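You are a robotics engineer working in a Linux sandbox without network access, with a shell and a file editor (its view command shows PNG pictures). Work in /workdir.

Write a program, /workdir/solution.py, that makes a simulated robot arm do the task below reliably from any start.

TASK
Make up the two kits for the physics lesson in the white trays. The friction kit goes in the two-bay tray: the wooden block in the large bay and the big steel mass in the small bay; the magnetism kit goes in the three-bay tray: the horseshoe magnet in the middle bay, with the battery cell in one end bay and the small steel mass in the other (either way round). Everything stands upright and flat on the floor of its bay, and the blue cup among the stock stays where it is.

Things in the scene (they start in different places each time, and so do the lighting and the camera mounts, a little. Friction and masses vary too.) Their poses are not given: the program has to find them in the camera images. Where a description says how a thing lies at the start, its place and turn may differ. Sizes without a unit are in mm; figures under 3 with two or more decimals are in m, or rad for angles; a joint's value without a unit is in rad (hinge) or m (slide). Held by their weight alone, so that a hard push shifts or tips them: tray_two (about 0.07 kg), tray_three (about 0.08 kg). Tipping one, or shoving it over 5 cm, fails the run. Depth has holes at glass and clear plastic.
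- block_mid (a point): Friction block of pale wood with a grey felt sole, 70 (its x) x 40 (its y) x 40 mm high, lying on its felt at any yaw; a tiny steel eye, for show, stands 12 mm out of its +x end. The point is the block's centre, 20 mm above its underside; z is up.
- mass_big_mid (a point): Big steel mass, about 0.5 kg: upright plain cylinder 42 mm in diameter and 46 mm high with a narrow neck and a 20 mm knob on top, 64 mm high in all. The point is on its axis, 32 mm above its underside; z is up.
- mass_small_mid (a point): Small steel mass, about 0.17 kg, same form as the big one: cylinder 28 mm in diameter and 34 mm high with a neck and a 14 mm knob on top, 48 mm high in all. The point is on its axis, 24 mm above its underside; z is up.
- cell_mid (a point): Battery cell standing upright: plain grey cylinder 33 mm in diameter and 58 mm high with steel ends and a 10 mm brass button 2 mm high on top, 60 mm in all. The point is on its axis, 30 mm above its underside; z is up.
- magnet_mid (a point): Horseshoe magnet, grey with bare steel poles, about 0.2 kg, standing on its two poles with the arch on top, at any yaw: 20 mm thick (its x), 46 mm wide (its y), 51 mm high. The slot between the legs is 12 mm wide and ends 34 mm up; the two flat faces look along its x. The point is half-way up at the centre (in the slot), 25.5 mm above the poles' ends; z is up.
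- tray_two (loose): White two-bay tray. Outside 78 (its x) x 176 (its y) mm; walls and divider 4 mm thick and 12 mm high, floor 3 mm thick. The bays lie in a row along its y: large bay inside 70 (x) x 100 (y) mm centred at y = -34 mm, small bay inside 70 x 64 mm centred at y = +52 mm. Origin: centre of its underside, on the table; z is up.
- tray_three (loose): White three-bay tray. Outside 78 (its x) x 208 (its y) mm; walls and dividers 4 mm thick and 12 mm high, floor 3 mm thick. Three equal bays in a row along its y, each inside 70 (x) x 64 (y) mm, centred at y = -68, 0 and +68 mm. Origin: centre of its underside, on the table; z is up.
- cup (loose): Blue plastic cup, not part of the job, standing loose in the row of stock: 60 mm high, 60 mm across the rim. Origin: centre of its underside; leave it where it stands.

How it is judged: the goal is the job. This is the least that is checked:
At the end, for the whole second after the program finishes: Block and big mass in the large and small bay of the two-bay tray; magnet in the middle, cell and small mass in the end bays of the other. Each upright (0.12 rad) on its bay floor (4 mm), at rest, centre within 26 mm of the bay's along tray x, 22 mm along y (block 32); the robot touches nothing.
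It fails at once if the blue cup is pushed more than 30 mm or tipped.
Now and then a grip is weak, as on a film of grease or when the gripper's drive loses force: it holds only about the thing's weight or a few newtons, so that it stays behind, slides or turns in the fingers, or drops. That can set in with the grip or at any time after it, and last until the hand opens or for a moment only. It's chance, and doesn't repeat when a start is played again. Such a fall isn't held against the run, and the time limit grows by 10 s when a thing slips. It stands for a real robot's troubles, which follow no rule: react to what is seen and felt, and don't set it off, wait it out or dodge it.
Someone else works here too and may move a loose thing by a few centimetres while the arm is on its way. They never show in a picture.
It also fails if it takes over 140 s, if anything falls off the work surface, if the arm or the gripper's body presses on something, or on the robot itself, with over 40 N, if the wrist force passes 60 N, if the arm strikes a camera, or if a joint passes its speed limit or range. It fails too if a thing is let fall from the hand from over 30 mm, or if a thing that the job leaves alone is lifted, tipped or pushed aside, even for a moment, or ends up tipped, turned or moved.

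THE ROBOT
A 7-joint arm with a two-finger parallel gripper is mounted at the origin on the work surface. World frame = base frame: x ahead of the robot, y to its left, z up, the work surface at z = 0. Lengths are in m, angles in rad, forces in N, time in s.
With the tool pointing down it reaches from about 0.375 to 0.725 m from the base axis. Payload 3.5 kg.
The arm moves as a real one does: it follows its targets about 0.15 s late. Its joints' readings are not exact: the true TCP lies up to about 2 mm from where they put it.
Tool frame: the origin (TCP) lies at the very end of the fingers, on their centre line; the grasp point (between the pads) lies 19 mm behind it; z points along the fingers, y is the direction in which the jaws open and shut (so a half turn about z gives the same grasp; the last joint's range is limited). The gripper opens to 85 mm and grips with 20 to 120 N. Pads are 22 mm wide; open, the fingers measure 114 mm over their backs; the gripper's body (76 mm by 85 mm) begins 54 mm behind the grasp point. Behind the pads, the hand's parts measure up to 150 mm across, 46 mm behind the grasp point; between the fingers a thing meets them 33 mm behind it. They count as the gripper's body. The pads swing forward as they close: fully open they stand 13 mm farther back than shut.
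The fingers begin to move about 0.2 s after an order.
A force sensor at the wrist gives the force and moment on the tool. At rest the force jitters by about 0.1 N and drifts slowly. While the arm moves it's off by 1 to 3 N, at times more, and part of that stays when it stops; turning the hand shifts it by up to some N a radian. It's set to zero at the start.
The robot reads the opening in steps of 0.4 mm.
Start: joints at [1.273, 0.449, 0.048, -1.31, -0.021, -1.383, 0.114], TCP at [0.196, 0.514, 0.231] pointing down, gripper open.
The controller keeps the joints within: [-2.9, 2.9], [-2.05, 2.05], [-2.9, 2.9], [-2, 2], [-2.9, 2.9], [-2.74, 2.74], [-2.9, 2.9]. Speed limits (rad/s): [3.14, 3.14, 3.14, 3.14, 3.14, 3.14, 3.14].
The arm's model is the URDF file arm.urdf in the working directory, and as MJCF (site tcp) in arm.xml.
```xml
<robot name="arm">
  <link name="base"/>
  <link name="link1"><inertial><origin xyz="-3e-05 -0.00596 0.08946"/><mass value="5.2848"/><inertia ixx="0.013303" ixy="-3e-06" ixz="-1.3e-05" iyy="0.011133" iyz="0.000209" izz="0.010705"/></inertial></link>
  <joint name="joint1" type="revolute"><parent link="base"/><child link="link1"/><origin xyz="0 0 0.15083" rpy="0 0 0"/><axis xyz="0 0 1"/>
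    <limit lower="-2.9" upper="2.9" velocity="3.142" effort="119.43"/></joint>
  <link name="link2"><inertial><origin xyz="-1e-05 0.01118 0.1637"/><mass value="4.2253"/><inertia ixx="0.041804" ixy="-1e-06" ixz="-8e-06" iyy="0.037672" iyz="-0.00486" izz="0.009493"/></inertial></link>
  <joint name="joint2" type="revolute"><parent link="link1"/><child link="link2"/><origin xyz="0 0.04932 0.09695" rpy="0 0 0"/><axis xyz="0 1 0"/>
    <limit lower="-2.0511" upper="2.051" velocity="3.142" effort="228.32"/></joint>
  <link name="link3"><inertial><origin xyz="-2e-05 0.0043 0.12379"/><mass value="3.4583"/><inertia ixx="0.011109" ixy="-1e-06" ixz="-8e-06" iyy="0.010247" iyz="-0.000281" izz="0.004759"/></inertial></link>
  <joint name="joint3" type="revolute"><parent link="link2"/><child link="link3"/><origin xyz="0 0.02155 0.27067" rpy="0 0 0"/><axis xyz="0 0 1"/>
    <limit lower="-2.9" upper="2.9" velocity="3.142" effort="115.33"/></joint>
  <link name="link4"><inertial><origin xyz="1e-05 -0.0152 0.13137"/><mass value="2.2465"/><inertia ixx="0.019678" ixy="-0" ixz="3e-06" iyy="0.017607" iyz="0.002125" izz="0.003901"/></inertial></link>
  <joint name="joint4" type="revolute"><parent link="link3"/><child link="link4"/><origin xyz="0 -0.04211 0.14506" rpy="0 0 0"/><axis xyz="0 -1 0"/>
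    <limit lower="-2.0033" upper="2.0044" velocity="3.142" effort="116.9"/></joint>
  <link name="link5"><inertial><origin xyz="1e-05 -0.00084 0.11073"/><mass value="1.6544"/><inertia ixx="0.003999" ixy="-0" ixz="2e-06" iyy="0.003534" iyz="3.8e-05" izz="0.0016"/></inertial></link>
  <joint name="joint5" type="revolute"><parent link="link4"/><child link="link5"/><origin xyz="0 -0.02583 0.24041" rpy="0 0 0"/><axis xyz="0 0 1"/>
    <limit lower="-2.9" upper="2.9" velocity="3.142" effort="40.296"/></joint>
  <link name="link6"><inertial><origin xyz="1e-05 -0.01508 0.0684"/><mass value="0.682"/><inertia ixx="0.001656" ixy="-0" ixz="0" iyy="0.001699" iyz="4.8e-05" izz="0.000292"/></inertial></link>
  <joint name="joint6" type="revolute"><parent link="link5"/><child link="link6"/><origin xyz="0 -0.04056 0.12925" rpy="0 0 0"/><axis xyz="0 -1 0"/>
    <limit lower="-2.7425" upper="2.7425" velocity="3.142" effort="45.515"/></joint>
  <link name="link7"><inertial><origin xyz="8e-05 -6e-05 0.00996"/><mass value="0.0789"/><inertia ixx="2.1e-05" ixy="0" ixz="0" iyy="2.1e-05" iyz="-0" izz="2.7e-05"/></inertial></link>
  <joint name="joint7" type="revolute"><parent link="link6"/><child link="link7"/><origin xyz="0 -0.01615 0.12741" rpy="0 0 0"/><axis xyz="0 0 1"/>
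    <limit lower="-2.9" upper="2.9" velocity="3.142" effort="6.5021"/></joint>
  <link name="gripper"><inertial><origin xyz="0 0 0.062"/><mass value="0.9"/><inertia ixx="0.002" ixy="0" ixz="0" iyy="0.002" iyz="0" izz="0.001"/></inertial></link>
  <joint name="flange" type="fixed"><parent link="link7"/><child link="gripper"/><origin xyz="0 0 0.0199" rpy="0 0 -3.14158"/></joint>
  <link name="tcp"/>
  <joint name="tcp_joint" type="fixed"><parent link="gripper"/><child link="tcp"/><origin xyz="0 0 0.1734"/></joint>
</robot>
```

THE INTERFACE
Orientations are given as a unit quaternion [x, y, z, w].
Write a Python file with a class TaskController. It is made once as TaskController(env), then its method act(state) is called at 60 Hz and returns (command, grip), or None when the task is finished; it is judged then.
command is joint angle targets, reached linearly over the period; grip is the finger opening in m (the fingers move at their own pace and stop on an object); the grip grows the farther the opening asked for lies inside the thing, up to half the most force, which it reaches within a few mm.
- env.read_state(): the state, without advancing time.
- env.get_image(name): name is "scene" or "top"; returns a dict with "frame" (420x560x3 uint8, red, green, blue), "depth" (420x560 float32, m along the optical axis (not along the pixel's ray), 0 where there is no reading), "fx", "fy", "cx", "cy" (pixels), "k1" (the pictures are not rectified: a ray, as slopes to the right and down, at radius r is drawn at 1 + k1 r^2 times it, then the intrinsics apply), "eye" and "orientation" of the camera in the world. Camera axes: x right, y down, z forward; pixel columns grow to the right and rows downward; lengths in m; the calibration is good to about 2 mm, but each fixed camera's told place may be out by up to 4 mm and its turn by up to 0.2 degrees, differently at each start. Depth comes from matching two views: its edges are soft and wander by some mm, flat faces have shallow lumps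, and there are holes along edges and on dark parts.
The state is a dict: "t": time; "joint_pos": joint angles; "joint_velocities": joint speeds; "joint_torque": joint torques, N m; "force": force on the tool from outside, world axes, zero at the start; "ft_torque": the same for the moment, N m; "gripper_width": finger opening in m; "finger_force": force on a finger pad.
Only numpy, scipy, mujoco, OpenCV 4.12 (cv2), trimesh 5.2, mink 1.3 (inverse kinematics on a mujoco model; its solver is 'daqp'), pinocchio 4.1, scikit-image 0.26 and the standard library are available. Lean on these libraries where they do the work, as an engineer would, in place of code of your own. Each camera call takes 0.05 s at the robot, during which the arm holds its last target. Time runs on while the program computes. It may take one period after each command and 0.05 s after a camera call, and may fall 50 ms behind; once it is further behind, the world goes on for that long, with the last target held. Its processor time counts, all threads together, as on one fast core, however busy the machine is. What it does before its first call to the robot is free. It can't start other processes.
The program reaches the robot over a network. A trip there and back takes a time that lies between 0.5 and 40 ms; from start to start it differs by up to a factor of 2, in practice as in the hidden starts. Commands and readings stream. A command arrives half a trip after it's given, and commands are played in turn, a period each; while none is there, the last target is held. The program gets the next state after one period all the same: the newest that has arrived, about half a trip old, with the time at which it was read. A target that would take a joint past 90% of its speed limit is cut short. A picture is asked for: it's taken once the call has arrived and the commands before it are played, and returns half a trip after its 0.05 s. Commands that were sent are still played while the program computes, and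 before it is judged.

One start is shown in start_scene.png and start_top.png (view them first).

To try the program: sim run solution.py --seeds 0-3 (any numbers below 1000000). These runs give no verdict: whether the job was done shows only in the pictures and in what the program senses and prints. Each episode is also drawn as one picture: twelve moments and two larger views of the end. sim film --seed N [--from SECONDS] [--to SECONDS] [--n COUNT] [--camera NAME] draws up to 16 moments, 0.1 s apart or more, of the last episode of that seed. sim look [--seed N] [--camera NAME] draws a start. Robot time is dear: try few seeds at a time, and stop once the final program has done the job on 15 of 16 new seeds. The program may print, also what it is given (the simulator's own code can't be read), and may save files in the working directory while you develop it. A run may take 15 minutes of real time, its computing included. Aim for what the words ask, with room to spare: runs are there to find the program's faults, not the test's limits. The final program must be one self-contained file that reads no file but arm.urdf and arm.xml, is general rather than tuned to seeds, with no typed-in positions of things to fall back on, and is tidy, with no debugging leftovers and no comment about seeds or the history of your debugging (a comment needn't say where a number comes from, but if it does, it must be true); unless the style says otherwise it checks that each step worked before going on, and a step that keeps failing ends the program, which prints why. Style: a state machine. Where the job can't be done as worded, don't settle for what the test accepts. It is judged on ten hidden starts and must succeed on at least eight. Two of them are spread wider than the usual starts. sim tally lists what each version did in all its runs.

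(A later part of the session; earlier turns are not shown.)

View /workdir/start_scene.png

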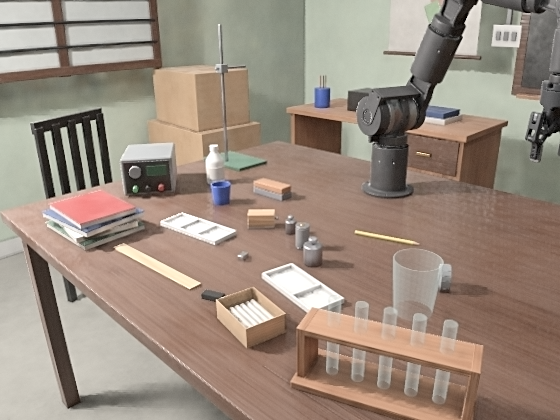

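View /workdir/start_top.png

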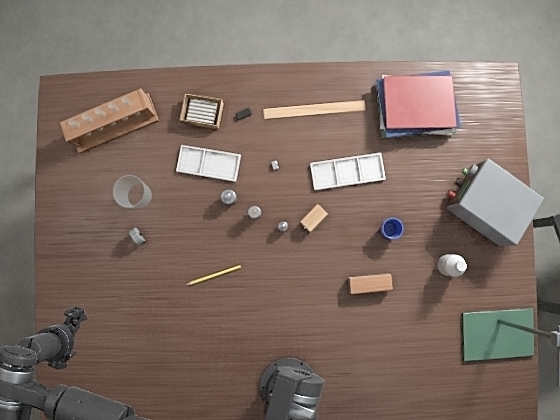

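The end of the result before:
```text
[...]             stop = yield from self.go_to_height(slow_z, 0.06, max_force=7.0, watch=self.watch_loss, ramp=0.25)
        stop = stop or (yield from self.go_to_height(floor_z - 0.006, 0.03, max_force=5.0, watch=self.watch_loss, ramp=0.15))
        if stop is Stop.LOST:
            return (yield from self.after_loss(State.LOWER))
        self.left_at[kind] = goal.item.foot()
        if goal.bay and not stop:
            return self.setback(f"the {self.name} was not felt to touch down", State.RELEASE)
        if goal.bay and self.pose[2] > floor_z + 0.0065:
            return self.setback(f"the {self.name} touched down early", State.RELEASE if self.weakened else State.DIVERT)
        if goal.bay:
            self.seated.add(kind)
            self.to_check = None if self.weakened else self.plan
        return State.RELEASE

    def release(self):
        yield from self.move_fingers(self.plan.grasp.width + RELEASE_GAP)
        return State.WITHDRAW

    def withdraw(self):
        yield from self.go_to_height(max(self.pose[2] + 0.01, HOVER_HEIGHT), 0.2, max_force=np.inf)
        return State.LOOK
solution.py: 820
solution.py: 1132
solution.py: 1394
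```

```bash
cd /workdir; wc -l solution.py; grep -E '^\s*(def|class) ' solution.py | sed 's/(.*//' | sort | uniq -d; sed -n 344,700p solution.py
```

```bash
cd /workdir; sed -n 700,1104p solution.py
```

```text
1413 solution.py
    def __init__
    def outlines
    def to_world
    white, options = whiteness(view), []
    for name in TRAY_LENGTH:
        if known:
            allowed = np.linalg.norm(GRID - known[name].xy, axis=2) < 0.09
            yaws = known[name].yaw + np.linspace(-0.72, 0.72, 19)
        else:
            allowed = (GRID_RADIUS > 0.33) & (GRID_RADIUS < 0.80)
            yaws = np.linspace(-np.pi / 2, np.pi / 2, 40, endpoint=False)
        options.append([])
        for tray, match in itertools.islice(tray_candidates(name, white, allowed, yaws), 3):
            tray, strength = snap_to_edges(view.camera, tensor, tray, outlines, TRAY_WALL, 0.07)
            options[-1].append((match * strength, tray))
    pairs = [(a[0] + b[0], a[1], b[1]) for a, b in itertools.product(*options)
             if not a[1].covers(b[1].xy, 0.03)]
    if not pairs:
        return {}
    _, three, two = max(pairs, key=lambda pair: pair[0])
    if not known and divider_contrast(view, two, -DIVIDER_Y) > divider_contrast(view, two, DIVIDER_Y):
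        two.yaw += np.pi
    return {three.name: three, two.name: two}


# ---------------------------------------------------------------- finding the items

ITEM_TOP = 0.078        # nothing of the stock is higher
RAISED = 0.012          # the trays' thin walls show lower than this in depth
MAX_MISFIT = 0.40


def expected_heights(camera, item, window):
    """What the depth camera would show of the item in a window of the picture."""
    rows, cols = window
    points = item.to_world(item.kind.surface)
    u, v = np.rint(camera.project(points) - [cols.start, rows.start]).astype(int).T
    heights = np.full((rows.stop - rows.start, cols.stop - cols.start), item.floor, np.float32)
    inside = (u >= 0) & (v >= 0) & (u < heights.shape[1]) & (v < heights.shape[0])
    np.maximum.at(heights, (v[inside], u[inside]), points[inside, 2].astype(np.float32))
    shrunk = cv2.erode(heights, cv2.getStructuringElement(cv2.MORPH_CROSS, (3, 3)))
    return cv2.GaussianBlur((heights + shrunk) / 2, (0, 0), 1.0)


def moments(weights):
    """The centre of a blob, in pixels, and the direction of its long axis."""
    m = cv2.moments(np.maximum(weights, 0).astype(np.float32))
    angle = 0.5 * np.arctan2(2 * m["mu11"], m["mu20"] - m["mu02"])
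    return np.array([m["m10"], m["m01"]]) / max(m["m00"], 1e-9), np.array([np.cos(angle), np.sin(angle)])


def find_blobs(view):
    """Labels the things of about the stock's height within the arm's reach, but for the cup."""
    radius = np.linalg.norm(view.points[..., :2], axis=2)
    raised = despeckle((view.smooth > RAISED) & (radius > 0.3) & (radius < 0.8) & (view.points[..., 0] > GRID_X[0]))
    raised &= ~grow(despeckle(view.smooth > ITEM_TOP), 3) & ~grow(despeckle(view.blue), 2)
    inset = cv2.distanceTransform(raised.astype(np.uint8), cv2.DIST_L2, 5)
    labels, count = np.zeros(raised.shape, int), 0
    patches = ndimage.label(raised)[0]
    for index, window in enumerate(ndimage.find_objects(patches), 1):
        patch = patches[window] == index
        hills = np.pad(inset[window] * patch, 1)
        peaks = local_maxima(reconstruction(hills - 1.2, hills))[1:-1, 1:-1]
        markers, found = ndimage.label(peaks & patch, np.ones((3, 3)))
        parts = watershed(-inset[window], markers, mask=patch)
        labels[window] += np.where(parts > 0, parts + count, 0)
        count += found
    return labels


def snap_item(view, tensor, item):
    def outlines(i):
        project = view.camera.project
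        body = hull(project(i.to_world(i.kind.parts[0])))
        if i.lying:
            return [body] + [project(i.to_world(line)) for line in i.kind.lying_marks]
        if i.kind.rim is None:
            return [body]
        return [body] + 3 * [project(i.to_world(i.kind.rim))]

    max_turn = 0.0 if item.kind.jaw_turn is None and not item.lying else 0.3
    return snap_to_edges(view.camera, tensor, item, outlines, item.kind.height / 2, max_turn)


def explain_blob(view, tensor, blob, window, trays, may_lie):
    """For each kind of item that could be the blob, the pose that best explains heights and edges."""
    camera, seen = view.camera, view.smooth[window]
    corner = np.array([window[1].start, window[0].start])
    counts = view.valid[window] & (grow(blob, 1) | ~grow(despeckle((seen > RAISED) & ~blob), 2))
    top = np.percentile(seen[blob], 85)
    centre, axis = moments((seen - RAISED) * blob)
    xy = camera.on_plane(centre + corner, top)
    direction = camera.on_plane(centre + corner + axis, top) - xy
    yaw = np.arctan2(direction[1], direction[0])
    floor = TRAY_FLOOR if any(t.covers(xy) for t in trays.values()) else 0.0
    red, green, blue = np.median(view.colour[window][blob & (seen >= 0.8 * top)], axis=0)
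    wooden, grey = red > 1.17 * blue, np.ptp([red, green, blue]) < 0.25 * blue

    poses = [Item(kind, xy, yaw + (np.pi / 2 if kind is MAGNET else 0), floor) for kind in KINDS]
    poses += [Item(kind, xy, yaw + turn, floor, lying=True) for kind in KINDS if may_lie
              for turn in np.linspace(0, 2 * np.pi, kind.lying_turns, endpoint=False)]
    fits = []
    for item in poses:
        if abs(item.top() - top) > 0.02:
            continue
        drawn = moments(expected_heights(camera, item, window) - RAISED)[0]
        item.xy = 2 * xy - camera.on_plane(drawn + corner, top)
        expected = expected_heights(camera, item, window)
        region = counts & ((expected > 0.008) | grow(blob, 1))
        item.misfit = np.sqrt(np.mean((expected - seen)[region] ** 2)) / max(top, 0.035)
        item.misfit += 0.15 * (not (wooden if item.kind is BLOCK else grey)) + 0.03 * item.lying
        if item.misfit < MAX_MISFIT:
            fits.append(item)
    least = min((item.misfit for item in fits), default=0)
    snapped = [snap_item(view, tensor, item) for item in fits if item.misfit < least + 0.15]
    for item, strength in snapped:
        item.misfit += 0.6 * (1 - strength / max(s for _, s in snapped))
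    return {item.kind: item for item, _ in sorted(snapped, key=lambda fit: -fit[0].misfit)}


def mute_tray_rims(view, tensor, trays):
    """Weakens the trays' own edges, which would draw the outline of an item in a bay to them."""
    rims = np.zeros(tensor.shape[:2], np.uint8)
    cv2.polylines(rims, [np.rint(view.camera.project(t.rim())).astype(np.int32) for t in trays.values()], True, 1, 5)
    scale = np.minimum(100 / (tensor[..., 0] + tensor[..., 2] + 1), 1)
    return np.where(rims[..., None] > 0, tensor * scale[..., None], tensor)


def find_items(view, tensor, trays, left_at, fixtures, may_lie):
    """One blob for each kind, where one fits.

    left_at tells where the hand has left an item, fixtures where other things are known to stand.
    """
    tensor = mute_tray_rims(view, tensor, trays)
    labels, blobs = find_blobs(view), []
    for index, window in enumerate(ndimage.find_objects(labels), 1):
        window = tuple(slice(max(s.start - 8, 0), min(s.stop + 8, n)) for s, n in zip(window, labels.shape))
        blob = labels[window] == index
        if 25 <= blob.sum() <= 620:
            blobs.append(explain_blob(view, tensor, blob, window, trays, may_lie))
    misfits = np.full((len(blobs), len(KINDS)), MAX_MISFIT)
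    for row, fits in zip(misfits, blobs):
        for kind, item in fits.items():
            if fixtures[grid_index(item.xy)]:
                continue
            expected_here = kind in left_at and np.linalg.norm(item.foot() - left_at[kind]) < 0.012
            row[KINDS.index(kind)] = min(item.misfit - 0.15 * expected_here, MAX_MISFIT)
    return {KINDS[k]: blobs[b][KINDS[k]] for b, k in zip(*linear_sum_assignment(misfits))
            if misfits[b, k] < MAX_MISFIT}


# ---------------------------------------------------------------- obstacles

ARM_ABOVE = 0.22        # while it looks, the arm is the only thing in reach that is higher


def glass_heights(top, side):
    """Clear things, from the holes they leave in the depth from above, less what the side view sees past."""
    heights = np.zeros(GRID.shape[:2], np.float32)
    holes = despeckle(~top.valid) & ~grow(despeckle(top.height > ARM_ABOVE), 8)
    patches = ndimage.label(holes)[0]
    for index, window in enumerate(ndimage.find_objects(patches), 1):
        patch = patches[window] == index
        if patch.sum() < 30:
            holes[window] &= ~patch
        elif max(patch.shape) < 70:
            holes[window] |= convex_hull_image(patch)
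    near = sample(grow(holes, 16), grid_pixels(top.camera, 0.08)) > 0.5
    if not near.any():
        return heights
    side_depth = np.where(side.valid, side.depth, 0)
    cells, found = GRID[near], np.zeros(near.sum(), np.float32)
    for z in np.arange(0.01, 0.17, 0.01):
        points = np.column_stack([cells, np.full(len(cells), z)])[None]
        in_hole = sample(holes, top.camera.project(points)) > 0.5
        distance = (points - side.camera.eye) @ side.camera.rot[:, 2]
        seen_past = sample(side_depth, side.camera.project(points)) > distance + 0.01
        found[(in_hole & ~seen_past)[0]] = z + 0.005
    heights[near] = found
    return heights


def silhouette(camera, items, shape):
    mask = np.zeros(shape, np.uint8)
    for item in items:
        outline = hull(camera.project(item.to_world(np.vstack(item.kind.parts))))
        cv2.fillConvexPoly(mask, np.rint(outline).astype(np.int32), 1)
    return mask > 0


def clutter_heights(top, side, items, trays):
    """The height of everything but the items and the arm, in plan view."""
    rest = ~grow(despeckle(top.height > ARM_ABOVE), 6)
    rest &= ~grow(silhouette(top.camera, items.values(), rest.shape), 3)
    points = top.points[despeckle(top.smooth > 0.010) & top.valid & rest]
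    points = points[(points[:, 0] > GRID_X[0]) & (np.abs(points[:, 1]) < GRID_Y[-1])]
    heights = glass_heights(top, side)
    np.maximum.at(heights, grid_index(points[:, :2]), points[:, 2])

    # Flat things hardly show in depth, but they are lighter than the work surface.
    green = top.colour[..., 1].astype(np.uint8)
    light = despeckle(rest & (green > 1.35 * cv2.medianBlur(green, 31)), 2)
    flat = sample(light, grid_pixels(top.camera, TRAY_WALL / 2)) > 0.5
    for tray in trays.values():
        flat |= tray.covers(GRID)
    heights[flat & (heights < 0.018)] = TRAY_WALL

    cup = sample(despeckle(top.blue), grid_pixels(top.camera, CUP_HEIGHT)) > 0.5
    heights[cup] = np.maximum(heights[cup], CUP_HEIGHT)
    return cv2.morphologyEx(heights, cv2.MORPH_CLOSE, np.ones((3, 3), np.uint8))


class Obstacles:
    """Distances, level by level, to the clutter and to the given items."""
    STEP = 0.006

    def __init__(self, clutter, items):
        self.heights = clutter.copy()
        for item in items:
            points = item.to_world(item.kind.surface)
            np.maximum.at(self.heights, grid_index(points[:, :2]), points[:, 2].astype(np.float32))
        levels = np.arange(0, ARM_ABOVE + 0.02, self.STEP) + 0.0005
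        free = (self.heights < levels[:, None, None]).astype(np.uint8)
        cells = np.array([cv2.distanceTransform(f, cv2.DIST_L2, 3) for f in free])
        self.distance = (np.minimum(cells, 100) - 0.5) * CELL_SIZE

    def clearance(self, points):
        """The least sideways distance from a set of points to what stands about as high or higher."""
        cells = (points[..., :2] - GRID[0, 0]) / CELL_SIZE
        index = [np.floor((points[..., 2] - 0.002) / self.STEP), cells[..., 0], cells[..., 1]]
        return ndimage.map_coordinates(self.distance, index, order=1, mode="nearest").min(axis=-1)


@dataclass
class Survey:
    """What one look found."""
    views: dict
    trays: dict
    items: dict
    clutter: np.ndarray
    fixtures: np.ndarray    # in plan view, where other things stood when all the items were first seen

    @classmethod
    def make(cls, views, last, left_at):
        """Goes by the last survey, if there is one. Returns None if the trays are not found."""
        top, tensor = views["top"], views["top"].edge_tensor()
        trays = find_trays(top, tensor, last.trays if last else {})
        if not trays:
            return None
        fixtures = last.fixtures if last else np.zeros(GRID.shape[:2], bool)
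        items = find_items(top, tensor, trays, left_at, fixtures, may_lie=last is not None)
        cell = items.get(CELL)
        if cell and cell.lying and CELL in left_at:
            # Its ends look alike from above, but it falls with its top away from where it stood.
            if heading(cell.yaw) @ (cell.xy - left_at[CELL]) < 0:
                cell.yaw += np.pi
        clutter = clutter_heights(top, views["scene"], items, trays)
        if not fixtures.any() and sum(item.misfit < 0.3 for item in items.values()) == len(KINDS):
            fixtures = grow(clutter > 0.02, 1)
        return cls(views, trays, items, clutter, fixtures)

    def shows_button(self, cell):
        """Whether the middle of a standing cell's upper end is yellower than the steel around it."""
        view = self.views["top"]
        middle, ring = (sample(view.warmth, view.camera.project(cell.to_world(circle(r, 0.059))[None])).mean()
                        for r in (0.002, 0.011))
        return middle - ring > 0.012

    def obstacles(self, but=None):
        return Obstacles(self.clutter, [item for kind, item in self.items.items() if kind is not but])

    def comparable(self, view, name, arm_above):
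        """The pixels that have depth, and are clear of the arm, both in a new view and at the look."""
        old = self.views[name]
        arm = grow(despeckle((view.height > arm_above) | (old.height > arm_above), 2), 3)
        return ~arm & ~grow(despeckle(~(view.valid & old.valid), 2), 1)

    def moved_near(self, view, name, usable, spots):
        """Whether a new view shows that a thing near the spots has moved since the look."""
        old = self.views[name]
        changed = despeckle(usable & (np.abs(view.smooth - old.smooth) > 0.016))
        higher = np.where((view.smooth > old.smooth)[..., None], view.points, old.points)[changed][:, :2]
        near = np.linalg.norm(higher[:, None] - np.array(spots), axis=2).min(axis=1) < 0.13
        return near.sum() > 25

    def item_moved(self, view, name, usable, item):
        """Whether a new view shows the item nearer or farther than at the look; None if it is hidden."""
        old = self.views[name]
        outline = silhouette(view.camera, [item], usable.shape)
        own = outline & (np.linalg.norm(old.points[..., :2] - item.xy, axis=2) < item.kind.length / 2 + 0.012)
        own = ~grow(~own, 1) & usable & (old.smooth > 0.012)
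        if own.sum() < 0.25 * outline.sum():
            return None
        change = np.abs(view.depth - old.depth)[own]
        return bool(np.percentile(change, 70) > 0.013)

    def tray_moved(self, view, name, tray):
        """Whether a new view shows white on what was bare work surface around the tray."""
        old = self.views[name]
        low = despeckle(view.valid & old.valid & (np.maximum(view.smooth, old.smooth) < 0.02))
        pixels = grid_pixels(view.camera, TRAY_WALL)
        around = tray.covers(GRID, 0.05) & ~tray.covers(GRID, 0.004) & (sample(low, pixels) > 0.9)
        before, now = sample(old.pale, pixels), sample(view.pale, pixels)
        white = np.percentile(before[tray.covers(GRID)], 75)
        table = np.median(before[tray.covers(GRID, 0.05) & ~tray.covers(GRID, 0.01)])
        neutral = sample(view.warmth, pixels) < sample(old.warmth, pixels) - 0.025
        return despeckle(around & neutral & (now > before + 0.25 * (white - table)), 2).sum() > 12


# ---------------------------------------------------------------- the hand and its grasps

MAX_OPENING = 0.085
GRASP_GAP, TIGHT_GAP, RELEASE_GAP = 0.032, 0.018, 0.016     # how much wider than the item the fingers open
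CARRY_HEIGHT = 0.045    # of the underside, where the way is clear: a short fall seldom topples an item
HOVER_HEIGHT = 0.105
AMPLE_ROOM = 0.020
LEAST_ROOM = 0.003


def hand_rotation(pose):
    """A pose is (x, y, z, yaw, pitch, roll); with no pitch or roll the hand points straight down."""
    return Rotation.from_euler("ZYX", pose[..., 3:] + [0, 0, np.pi]).as_matrix()


def from_tool(pose, points):
    """Points of the tool frame in the world, for one pose or for each of many."""
    return points @ np.swapaxes(hand_rotation(pose), -1, -2) + pose[..., None, :3]


def with_height(pose, z):
    return np.array([pose[0], pose[1], z, *pose[3:]])


def azimuth(pose):
    return np.arctan2(pose[..., 1], pose[..., 0])


def reachable(pose):
    wrist = pose[..., :3] - 0.321 * hand_rotation(pose)[..., 2]
    stretch = np.linalg.norm(wrist - [0, 0, 0.248], axis=-1)
    twist = np.abs(pose[..., 3] - azimuth(wrist)) + 0.6 * np.abs(pose[..., 4])
    return (stretch > 0.385) & (stretch < 0.765) & (twist < 2.2)


@functools.cache
def hand_points(opening):
    """Points on the outside of the hand, in the tool frame."""
    half = opening / 2
    back = 0.0572 - np.sqrt(0.0575 ** 2 - (half - 0.0057) ** 2)     # the pads swing back as they open
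    knuckle = max(half + 0.032, 0.069)
    points = [rectangle(0.022, opening, 0), rectangle(0.022, opening + 0.014, 0)]
    for behind, x, y in ((0.0, 0.011, half + 0.0145), (back + 0.018, 0.011, half + 0.0145),
                         (back + 0.033, 0.014, half + 0.018), (back + 0.044, 0.020, half + 0.032),
                         (0.075, 0.020, knuckle), (0.100, 0.020, knuckle)):
        points += [rectangle(2 * x, 2 * y, -behind), rectangle(0, 2 * y, -behind)[1:3]]
        if behind > 0.04:
            points += [rectangle(2 * x, share * y, -behind) for share in (0.5, 1.0, 1.5)]
    points += [circle(0.043, -behind)[::2] for behind in (0.073, 0.110, 0.150)] + [circle(0.055, -0.175)[::2]]
    return np.vstack(points)
```

```text


class Hold(NamedTuple):
    """Where the hand is on an item when that is set down."""
    ahead: float        # from the item's middle, along the hand's x
    up: float           # from its underside
    pitch: float

    def over(self, xy, floor, yaw):
        """The hand's pose that sets the item down at a place."""
        return np.array([*(xy + self.ahead * heading(yaw)), floor + self.up, yaw, self.pitch, 0.0])


@dataclass
class Grasp:
    pose: np.ndarray
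    opening: float
    width: float        # of the item between the jaws
    hold: Hold
    item_turn: float    # the item's yaw when it is set down, less the hand's
    cost: float
    leaves_lying: bool = False
    room: float = 0.0

    def item_under(self, kind, pose, floor):
        """The item as it would be left if the hand went straight down from a pose."""
        xy = pose[:2] - self.hold.ahead * heading(pose[3])
        return Item(kind, xy, pose[3] + self.item_turn, floor, self.leaves_lying)


def jaw_options(item, tight):
    """(yaw, the item's yaw less that, width, cost) for the ways across a standing item."""
    kind, facing = item.kind, azimuth(item.xy)
    if kind.jaw_turn is None:
        return [(facing + turn, 0.0, kind.width, 0.0) for turn in np.arange(-8, 8) * np.pi / 16]
    ways = [(np.pi / 2 - kind.jaw_turn, kind.width, 0.0)]
    if tight and kind is MAGNET:
        ways.append((-kind.jaw_turn, kind.length, 0.010))
    return [(facing + wrap(item.yaw - turn + flip - facing), turn, width, cost)
            for turn, width, cost in ways for flip in (0, np.pi)]


def standing_grasps(item, tight):
    """Straight down and centred; where room is tight also leaning, shifted or less open."""
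    kind = item.kind
    gaps = (GRASP_GAP, TIGHT_GAP) if tight else (GRASP_GAP,)
    pitches = (0, -0.2, 0.2, -0.4, 0.4) if tight else (0,)
    shifts = (0, -0.015, 0.015) if tight and kind is BLOCK else (0,)
    rolls = (0, -0.12, 0.12, -0.22, 0.22) if tight and kind.jaw_turn is not None else (0,)
    for (yaw, turn, width, cost), gap, pitch, shift, roll in itertools.product(
            jaw_options(item, tight), gaps, pitches, shifts, rolls):
        hold = Hold(shift - 0.012 * np.sin(pitch), kind.grip_z + 0.011 * abs(np.sin(pitch)), pitch)
        cost += 0.2 * (GRASP_GAP - gap) + 0.012 * abs(pitch) + 0.15 * abs(shift) + 0.08 * abs(roll)
        pose = hold.over(item.xy, item.floor, yaw)
        pose[:3] += turn_z(yaw) @ [0, 0.012 * np.sin(roll), 0.01 * abs(np.sin(roll))]
        pose[5] = roll
        yield Grasp(pose, width + gap, width, hold, turn, cost)


LEAN, LEAN_TIPS, LEAN_UP = np.pi / 4, 0.011, 0.023     # the tips' height with the item lying, and standing


def lying_options(item):
    """(opening, width, side, yaw, cost) for the grasps across an item that lies."""
    width, facing = item.kind.length if item.kind is MAGNET else item.kind.width, azimuth(item.xy)
    for gap, side in itertools.product((GRASP_GAP, TIGHT_GAP), (1, -1)):
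        yield width + gap, width, side, facing + wrap(item.yaw + (side < 0) * np.pi - facing), 0.2 * (GRASP_GAP - gap)


def raising_grasps(item):
    """Leaning half-way towards a lying item's top, so that a quarter turn about the jaws stands it up."""
    xy = item.xy + (LEAN_UP - item.kind.height / 2) * heading(item.yaw)
    for opening, width, side, yaw, cost in lying_options(item):
        hold = Hold(side * (item.kind.width / 2 - LEAN_TIPS), LEAN_UP, -side * LEAN)
        yield Grasp(np.array([*xy, item.floor + LEAN_TIPS, yaw, side * LEAN, 0.0]), opening, width, hold, 0.0, cost)


def shifting_grasps(item):
    """Straight down on a lying item, to lay it where it can be stood up."""
    ahead = LEAN_UP - item.kind.height / 2
    xy = item.xy + ahead * heading(item.yaw)
    for (opening, width, side, yaw, cost), tips in itertools.product(lying_options(item), (0.006, 0.015)):
        yield Grasp(np.array([*xy, tips, yaw, 0.0, 0.0]), opening, width, Hold(side * ahead, tips - item.floor, 0.0),
                    (side < 0) * np.pi, cost + 0.3 * tips, leaves_lying=True)


def felling_grasps(item):
    """Leaning on an item that stands on its head, so that a quarter turn about the jaws lays it down."""
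    kind, up = item.kind, item.kind.height - LEAN_UP
    for turn, side in itertools.product(np.linspace(-1.5, 1.5, 9), (1, -1)):
        yaw = azimuth(item.xy) + turn
        xy = item.xy + side * (kind.width / 2 - LEAN_TIPS) * heading(yaw)
        yield Grasp(np.array([*xy, item.floor + up, yaw, -side * LEAN, 0.0]), kind.width + GRASP_GAP, kind.width,
                    Hold(side * (up - kind.height / 2), LEAN_TIPS, side * LEAN), (side > 0) * np.pi, 0.0,
                    leaves_lying=True)


def room_at(obstacles, poses, opening):
    """The room around the hand at each pose; none where the arm cannot go there and above."""
    poses = np.array(poses)
    above = np.column_stack([poses[:, :2], np.full(len(poses), HOVER_HEIGHT), poses[:, 3:]])
    room = np.minimum(obstacles.clearance(from_tool(poses, hand_points(opening))), AMPLE_ROOM)
    return np.where(reachable(poses) & reachable(above), room, -1.0)


def worth(room):
    """The first centimetre of room, which takes up the errors of camera and arm, counts most."""
    return room + 2 * min(room, 0.010)


@dataclass
class Bay:
    tray: Tray
    y: float
    length: float

    def centre(self):
        return self.tray.to_world([0, self.y, 0])[:2]

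    def is_free(self, obstacles):
        return obstacles.clearance(self.tray.to_world(rectangle(0.030, self.length - 0.034, 0.027) + [0, self.y, 0])) > 0.01

    def has(self, item):
        return np.linalg.norm(item.xy - self.centre()) < 0.014 and self.margin(item) > -0.003

    def margin(self, item):
        """How far the item's footprint stays from the bay's walls."""
        local = self.tray.to_local(item.to_world(item.kind.parts[0])[:, :2]) - [0, self.y]
        return (np.array([BAY_WIDTH, self.length]) / 2 - np.abs(local)).min()


def bays_for(kind, trays):
    two, three = trays["two-bay"], trays["three-bay"]
    ends = [Bay(three, -0.068, 0.064), Bay(three, 0.068, 0.064)]
    return {BLOCK: [Bay(two, -0.034, 0.100)], BIG_MASS: [Bay(two, 0.052, 0.064)],
            MAGNET: [Bay(three, 0.0, 0.064)], CELL: ends, SMALL_MASS: ends}[kind]


@dataclass
class Placing:
    item: Item          # as it is to be left
    pose: np.ndarray
    bay: Bay = None     # None on the bare work surface
    room: float = AMPLE_ROOM
    merit: float = 0.0


@dataclass
class Plan:
    item: Item
    grasp: Grasp
    goal: Placing
    obstacles: Obstacles

    def room(self):
        return min(self.grasp.room, self.goal.room)

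    def merit(self):
        return worth(self.grasp.room) + worth(self.goal.room) + self.goal.merit - self.grasp.cost


def bay_placings(kind, grasp, bay, obstacles):
    """The ways to stand the item in the bay, given how it is held."""
    step = np.pi / 8 if kind.jaw_turn is None else np.pi / 2
    yaws = wrap(bay.tray.yaw, step) + np.arange(-np.pi * 1.5, np.pi * 1.5, step)
    poses = [grasp.hold.over(bay.centre(), TRAY_FLOOR, yaw) for yaw in yaws]
    for pose, room in zip(poses, room_at(obstacles, poses, grasp.width + RELEASE_GAP)):
        if room >= LEAST_ROOM:
            item = grasp.item_under(kind, pose, TRAY_FLOOR)
            margin = bay.margin(item)
            if margin > 0.006:
                turning = abs(pose[3] - grasp.pose[3]) + 0.5 * abs(pose[3] - azimuth(pose))
                way = np.linalg.norm(pose[:2] - grasp.pose[:2])
                yield Placing(item, pose, bay, room, min(margin, 0.012) - 0.001 * turning - 0.02 * way)


def bare_radius(obstacles, xy):
    """How far a place is from anything on the work surface."""
    return obstacles.distance[1][grid_index(xy)]


def spare_placing(kind, grasp, obstacles, pose):
    """A way to set the item down on bare work surface near a pose, with room all round; or None."""
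    places = GRID[::4, ::4].reshape(-1, 2)
    places = places[(np.abs(np.linalg.norm(places, axis=1) - 0.54) < 0.11) & (np.abs(azimuth(places)) < 0.8)]
    spare = np.minimum(bare_radius(obstacles, places) - kind.length / 2, 0.055)
    cost = np.linalg.norm(places - pose[:2], axis=1) - 8 * spare
    for xy in places[spare > 0.015][np.argsort(cost[spare > 0.015])][:300]:
        if grasp.leaves_lying:      # square to the line from the base, the arm can lean either way
            yaws = sorted(azimuth(xy) + np.array([-0.5, 0.5]) * np.pi, key=lambda yaw: abs(yaw - pose[3]))
        else:
            yaws = pose[3] + np.array([0, -0.4, 0.4, -0.8, 0.8, -1.2, 1.2])
        poses = [grasp.hold.over(xy, 0.0, yaw) for yaw in yaws]
        for goal, room in zip(poses, room_at(obstacles, poses, grasp.width + RELEASE_GAP)):
            if room >= AMPLE_ROOM:
                item = grasp.item_under(kind, goal, 0.0)
                if not item.lying or any(g.room >= AMPLE_ROOM for g in best_grasps(raising_grasps(item), obstacles, 1)):
                    return Placing(item, goal)
    return None


def best_grasps(grasps, obstacles, count):
    """The best few grasps, for each way of holding, that leave room for the hand."""
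    grasps, holds = list(grasps), collections.defaultdict(list)
    for opening in {grasp.opening for grasp in grasps}:
        alike = [grasp for grasp in grasps if grasp.opening == opening]
        for grasp, room in zip(alike, room_at(obstacles, [g.pose for g in alike], opening)):
            grasp.room = room
    for grasp in sorted(grasps, key=lambda g: g.cost - worth(g.room)):
        if grasp.room >= LEAST_ROOM:
            holds[grasp.hold].append(grasp)
    return [grasp for alike in holds.values() for grasp in alike[:count]]


def plan_aside(item, obstacles, *grasp_makers):
    """The first way found to take an item to bare work surface with one of the sorts of grasp, or None."""
    for make in grasp_makers:
        for grasp in best_grasps(make(item), obstacles, 1)[:2]:
            goal = spare_placing(item.kind, grasp, obstacles, grasp.pose)
            if goal:
                return Plan(item, grasp, goal, obstacles)
    return None


def plan_to_bay(item, bays, obstacles):
    """The best grasp and placing for a standing item, or None."""
    kind, plans = item.kind, []
    for tight, count in ((False, 16), (True, 3)):
        for grasp, bay in itertools.product(best_grasps(standing_grasps(item, tight), obstacles, count), bays):
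            plans += [Plan(item, grasp, goal, obstacles) for goal in bay_placings(kind, grasp, bay, obstacles)]
        if any(plan.room() > 0.015 for plan in plans):
            break
    return max(plans, key=Plan.merit, default=None)


# ---------------------------------------------------------------- paths

TURN_SPEEDS = np.array([1.5, 0.8, 0.8])     # rad/s in yaw, pitch and roll


def clear_height(obstacles, poses, points, lowest, room=AMPLE_ROOM):
    """The lowest height, from a given one up, at which the points pass along the poses with room."""
    for z in np.arange(lowest, ARM_ABOVE, 0.01):
        raised = poses.copy()
        raised[:, 2] = np.maximum(raised[:, 2], z)
        if obstacles.clearance(from_tool(raised, points)).min() >= room:
            return z
    return ARM_ABOVE


def swing(start, end):
    """Poses from one to another, around the base."""
    poses = np.linspace(start, end, 30)
    radius = np.linspace(np.hypot(*start[:2]), np.hypot(*end[:2]), 30)
    angle = np.linspace(azimuth(start), azimuth(end), 30)
    poses[:, :2] = np.column_stack([np.cos(angle), np.sin(angle)]) * radius[:, None]
    return poses


def carry_route(obstacles, start, end):
    """Poses from one to another that keep over bare work surface, so that a slip harms nothing."""
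    distance = obstacles.distance[:, ::2, ::2]
    cost = 1.0 + 50 * (np.abs(GRID_RADIUS[::2, ::2] - 0.565) > 0.165)
    for height, reach, weight in ((0.007, 0.05, 3), (0.025, 0.10, 20), (ITEM_TOP, 0.13, 30)):
        cost = cost + weight * np.clip(1 - distance[int(height / obstacles.STEP)] / reach, 0, 1) ** 2
    ends = [tuple(np.array(grid_index(pose[:2])) // 2) for pose in (start, end)]
    cells = np.array(route_through_array(cost, *ends, geometric=True)[0])
    xy = np.vstack([start[:2], GRID[2 * cells[1:-1, 0], 2 * cells[1:-1, 1]], end[:2]])
    poses = np.linspace(start, end, len(xy))
    poses[:, :2] += cv2.GaussianBlur(xy - poses[:, :2], (1, 13), 0) * np.minimum(
        np.minimum(np.arange(len(xy)), np.arange(len(xy))[::-1]) / 4, 1)[:, None]
    return poses


def timed(poses, speed, ramp):
    """One pose for each period along a path, with a smooth start and stop."""
    poses = np.array(poses)
    steps = np.diff(poses, axis=0)
    durations = np.hypot(np.linalg.norm(steps[:, :3], axis=1) / speed,
                         np.linalg.norm(steps[:, 3:] / TURN_SPEEDS, axis=1))
    times = np.concatenate([[0], np.cumsum(durations + 1e-9)])
    window = np.hanning(int(ramp / DT) + 2)[1:-1]
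    ticks = np.clip(np.arange(-ramp, times[-1] + ramp + DT, DT), 0, times[-1])
    ticks = np.convolve(ticks, window / window.sum(), mode="valid")
    return np.column_stack([np.interp(ticks, times, column) for column in poses.T])


# ---------------------------------------------------------------- the arm

class Kinematics:
    SWIVEL = -0.55      # of joint 3; with the elbow out, the hand reaches nearer to the base

    def __init__(self):
        model = mujoco.MjModel.from_xml_path("arm.xml")
        model.jnt_range[:] = [[-2.8, 2.8], [-1.95, 1.95], [-2.8, 2.8], [-1.98, -0.2], [-2.8, 2.8],
                              [-2.6, 2.6], [-2.8, 2.8]]
        self.commanded, self.measured = mink.Configuration(model), mink.Configuration(model)
        self.tool = mink.FrameTask("tcp", "site", position_cost=1.0, orientation_cost=0.5, lm_damping=0.01)
        self.elbow = mink.PostureTask(model, cost=[0, 0, 0.02, 0, 0, 0, 0], gain=0.03)
        self.elbow.set_target(np.array([0, 0, self.SWIVEL, 0, 0, 0, 0]))
        speeds = {model.joint(i).name: 2.2 for i in range(model.njnt)}
        self.limits = [mink.ConfigurationLimit(model), mink.VelocityLimit(model, speeds)]

    def step_to(self, pose):
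        """The next joint targets."""
        rotation = mink.SO3.from_matrix(hand_rotation(pose))
        self.tool.set_target(mink.SE3.from_rotation_and_translation(rotation, pose[:3]))
        velocity = mink.solve_ik(self.commanded, [self.tool, self.elbow], DT, "daqp", 1e-6, limits=self.limits)
        self.commanded.integrate_inplace(velocity, DT)
        return self.commanded.q

    def pose_at(self, joints):
        self.measured.update(np.array(joints))
        frame = self.measured.get_transform_frame_to_world("tcp", "site")
        upright = frame.rotation().as_matrix() @ np.diag([1, -1, -1])
        return np.concatenate([frame.translation(), Rotation.from_matrix(upright).as_euler("ZYX")])


# ---------------------------------------------------------------- the state machine

class State(enum.Enum):
    LOOK = enum.auto()
    CHOOSE = enum.auto()
    APPROACH = enum.auto()
    DESCEND = enum.auto()
    GRIP = enum.auto()
    LIFT = enum.auto()
    CARRY = enum.auto()
    DIVERT = enum.auto()
    LOWER = enum.auto()
    RELEASE = enum.auto()
    WITHDRAW = enum.auto()
    DONE = enum.auto()
    FAILED = enum.auto()


class Stop(enum.Enum):
    """Why a move ended early."""
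    PUSH = enum.auto()
    WEAK = enum.auto()
    LOST = enum.auto()


class TaskController:
    """Each state is the generator of its name: it yields once a period and returns the next state."""
    MAX_TRIES = 6
    FIRM_GRIP = 35.0    # N on a pad
    SHUT = 0.005

    def __init__(self, env):
        self.env = env
        self.kinematics = Kinematics()
        self.sensed = env.read_state()
        self.kinematics.commanded.update(np.array(self.sensed["joint_pos"]))
        self.joints = self.kinematics.commanded.q
        self.pose = self.kinematics.pose_at(self.joints)
        self.opening = MAX_OPENING
        self.forces = collections.deque([self.sensed["force"]], maxlen=6)
        self.grip_forces = collections.deque([0.0], maxlen=3)
        self.weakened = False   # the grip has been weak since the fingers closed
        self.trust_pads = True  # false once they have felt nothing with the item still between them
        self.cameras = {}
        self.survey = self.plan = None
        self.offset = np.zeros(6)               # of what the top camera sees from where the joints put it
        self.offset_doubt = np.eye(2) * 0.0035 ** 2
        self.to_check = None    # the plan just carried out, if the item kept its place in the hand
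        self.fallen = set()     # kinds that have not been seen the right way up since they fell
        self.left_at = {}       # kind: where the hand left its underside
        self.seated = set()     # kinds that were felt to meet their bay's floor
        self.setbacks = collections.Counter()
        self.state = State.LOOK
        self.machine = self.run()

    def act(self, state):
        self.sensed = state
        self.forces.append(state["force"])
        self.grip_forces.append(state["finger_force"])
        self.weakened |= state["finger_force"] < self.FIRM_GRIP
        if next(self.machine, State.DONE) is State.DONE:
            return None
        return self.joints, self.opening

    def run(self):
        while self.state not in (State.DONE, State.FAILED):
            self.state = yield from getattr(self, self.state.name.lower())()

    def say(self, text):
        print(f"{self.sensed['t']:6.1f} s  {text}")

    def setback(self, why, then):
        self.say(why)
        self.setbacks[why] += 1
        return then

    def gives_up(self):
        for why, count in self.setbacks.items():
            if count >= self.MAX_TRIES:
                self.say(f"giving up after {count} tries: {why}")
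                return True
        return False

    # ---- sensing

    def force(self, count=2):
        return np.mean(list(self.forces)[-count:], axis=0)
```

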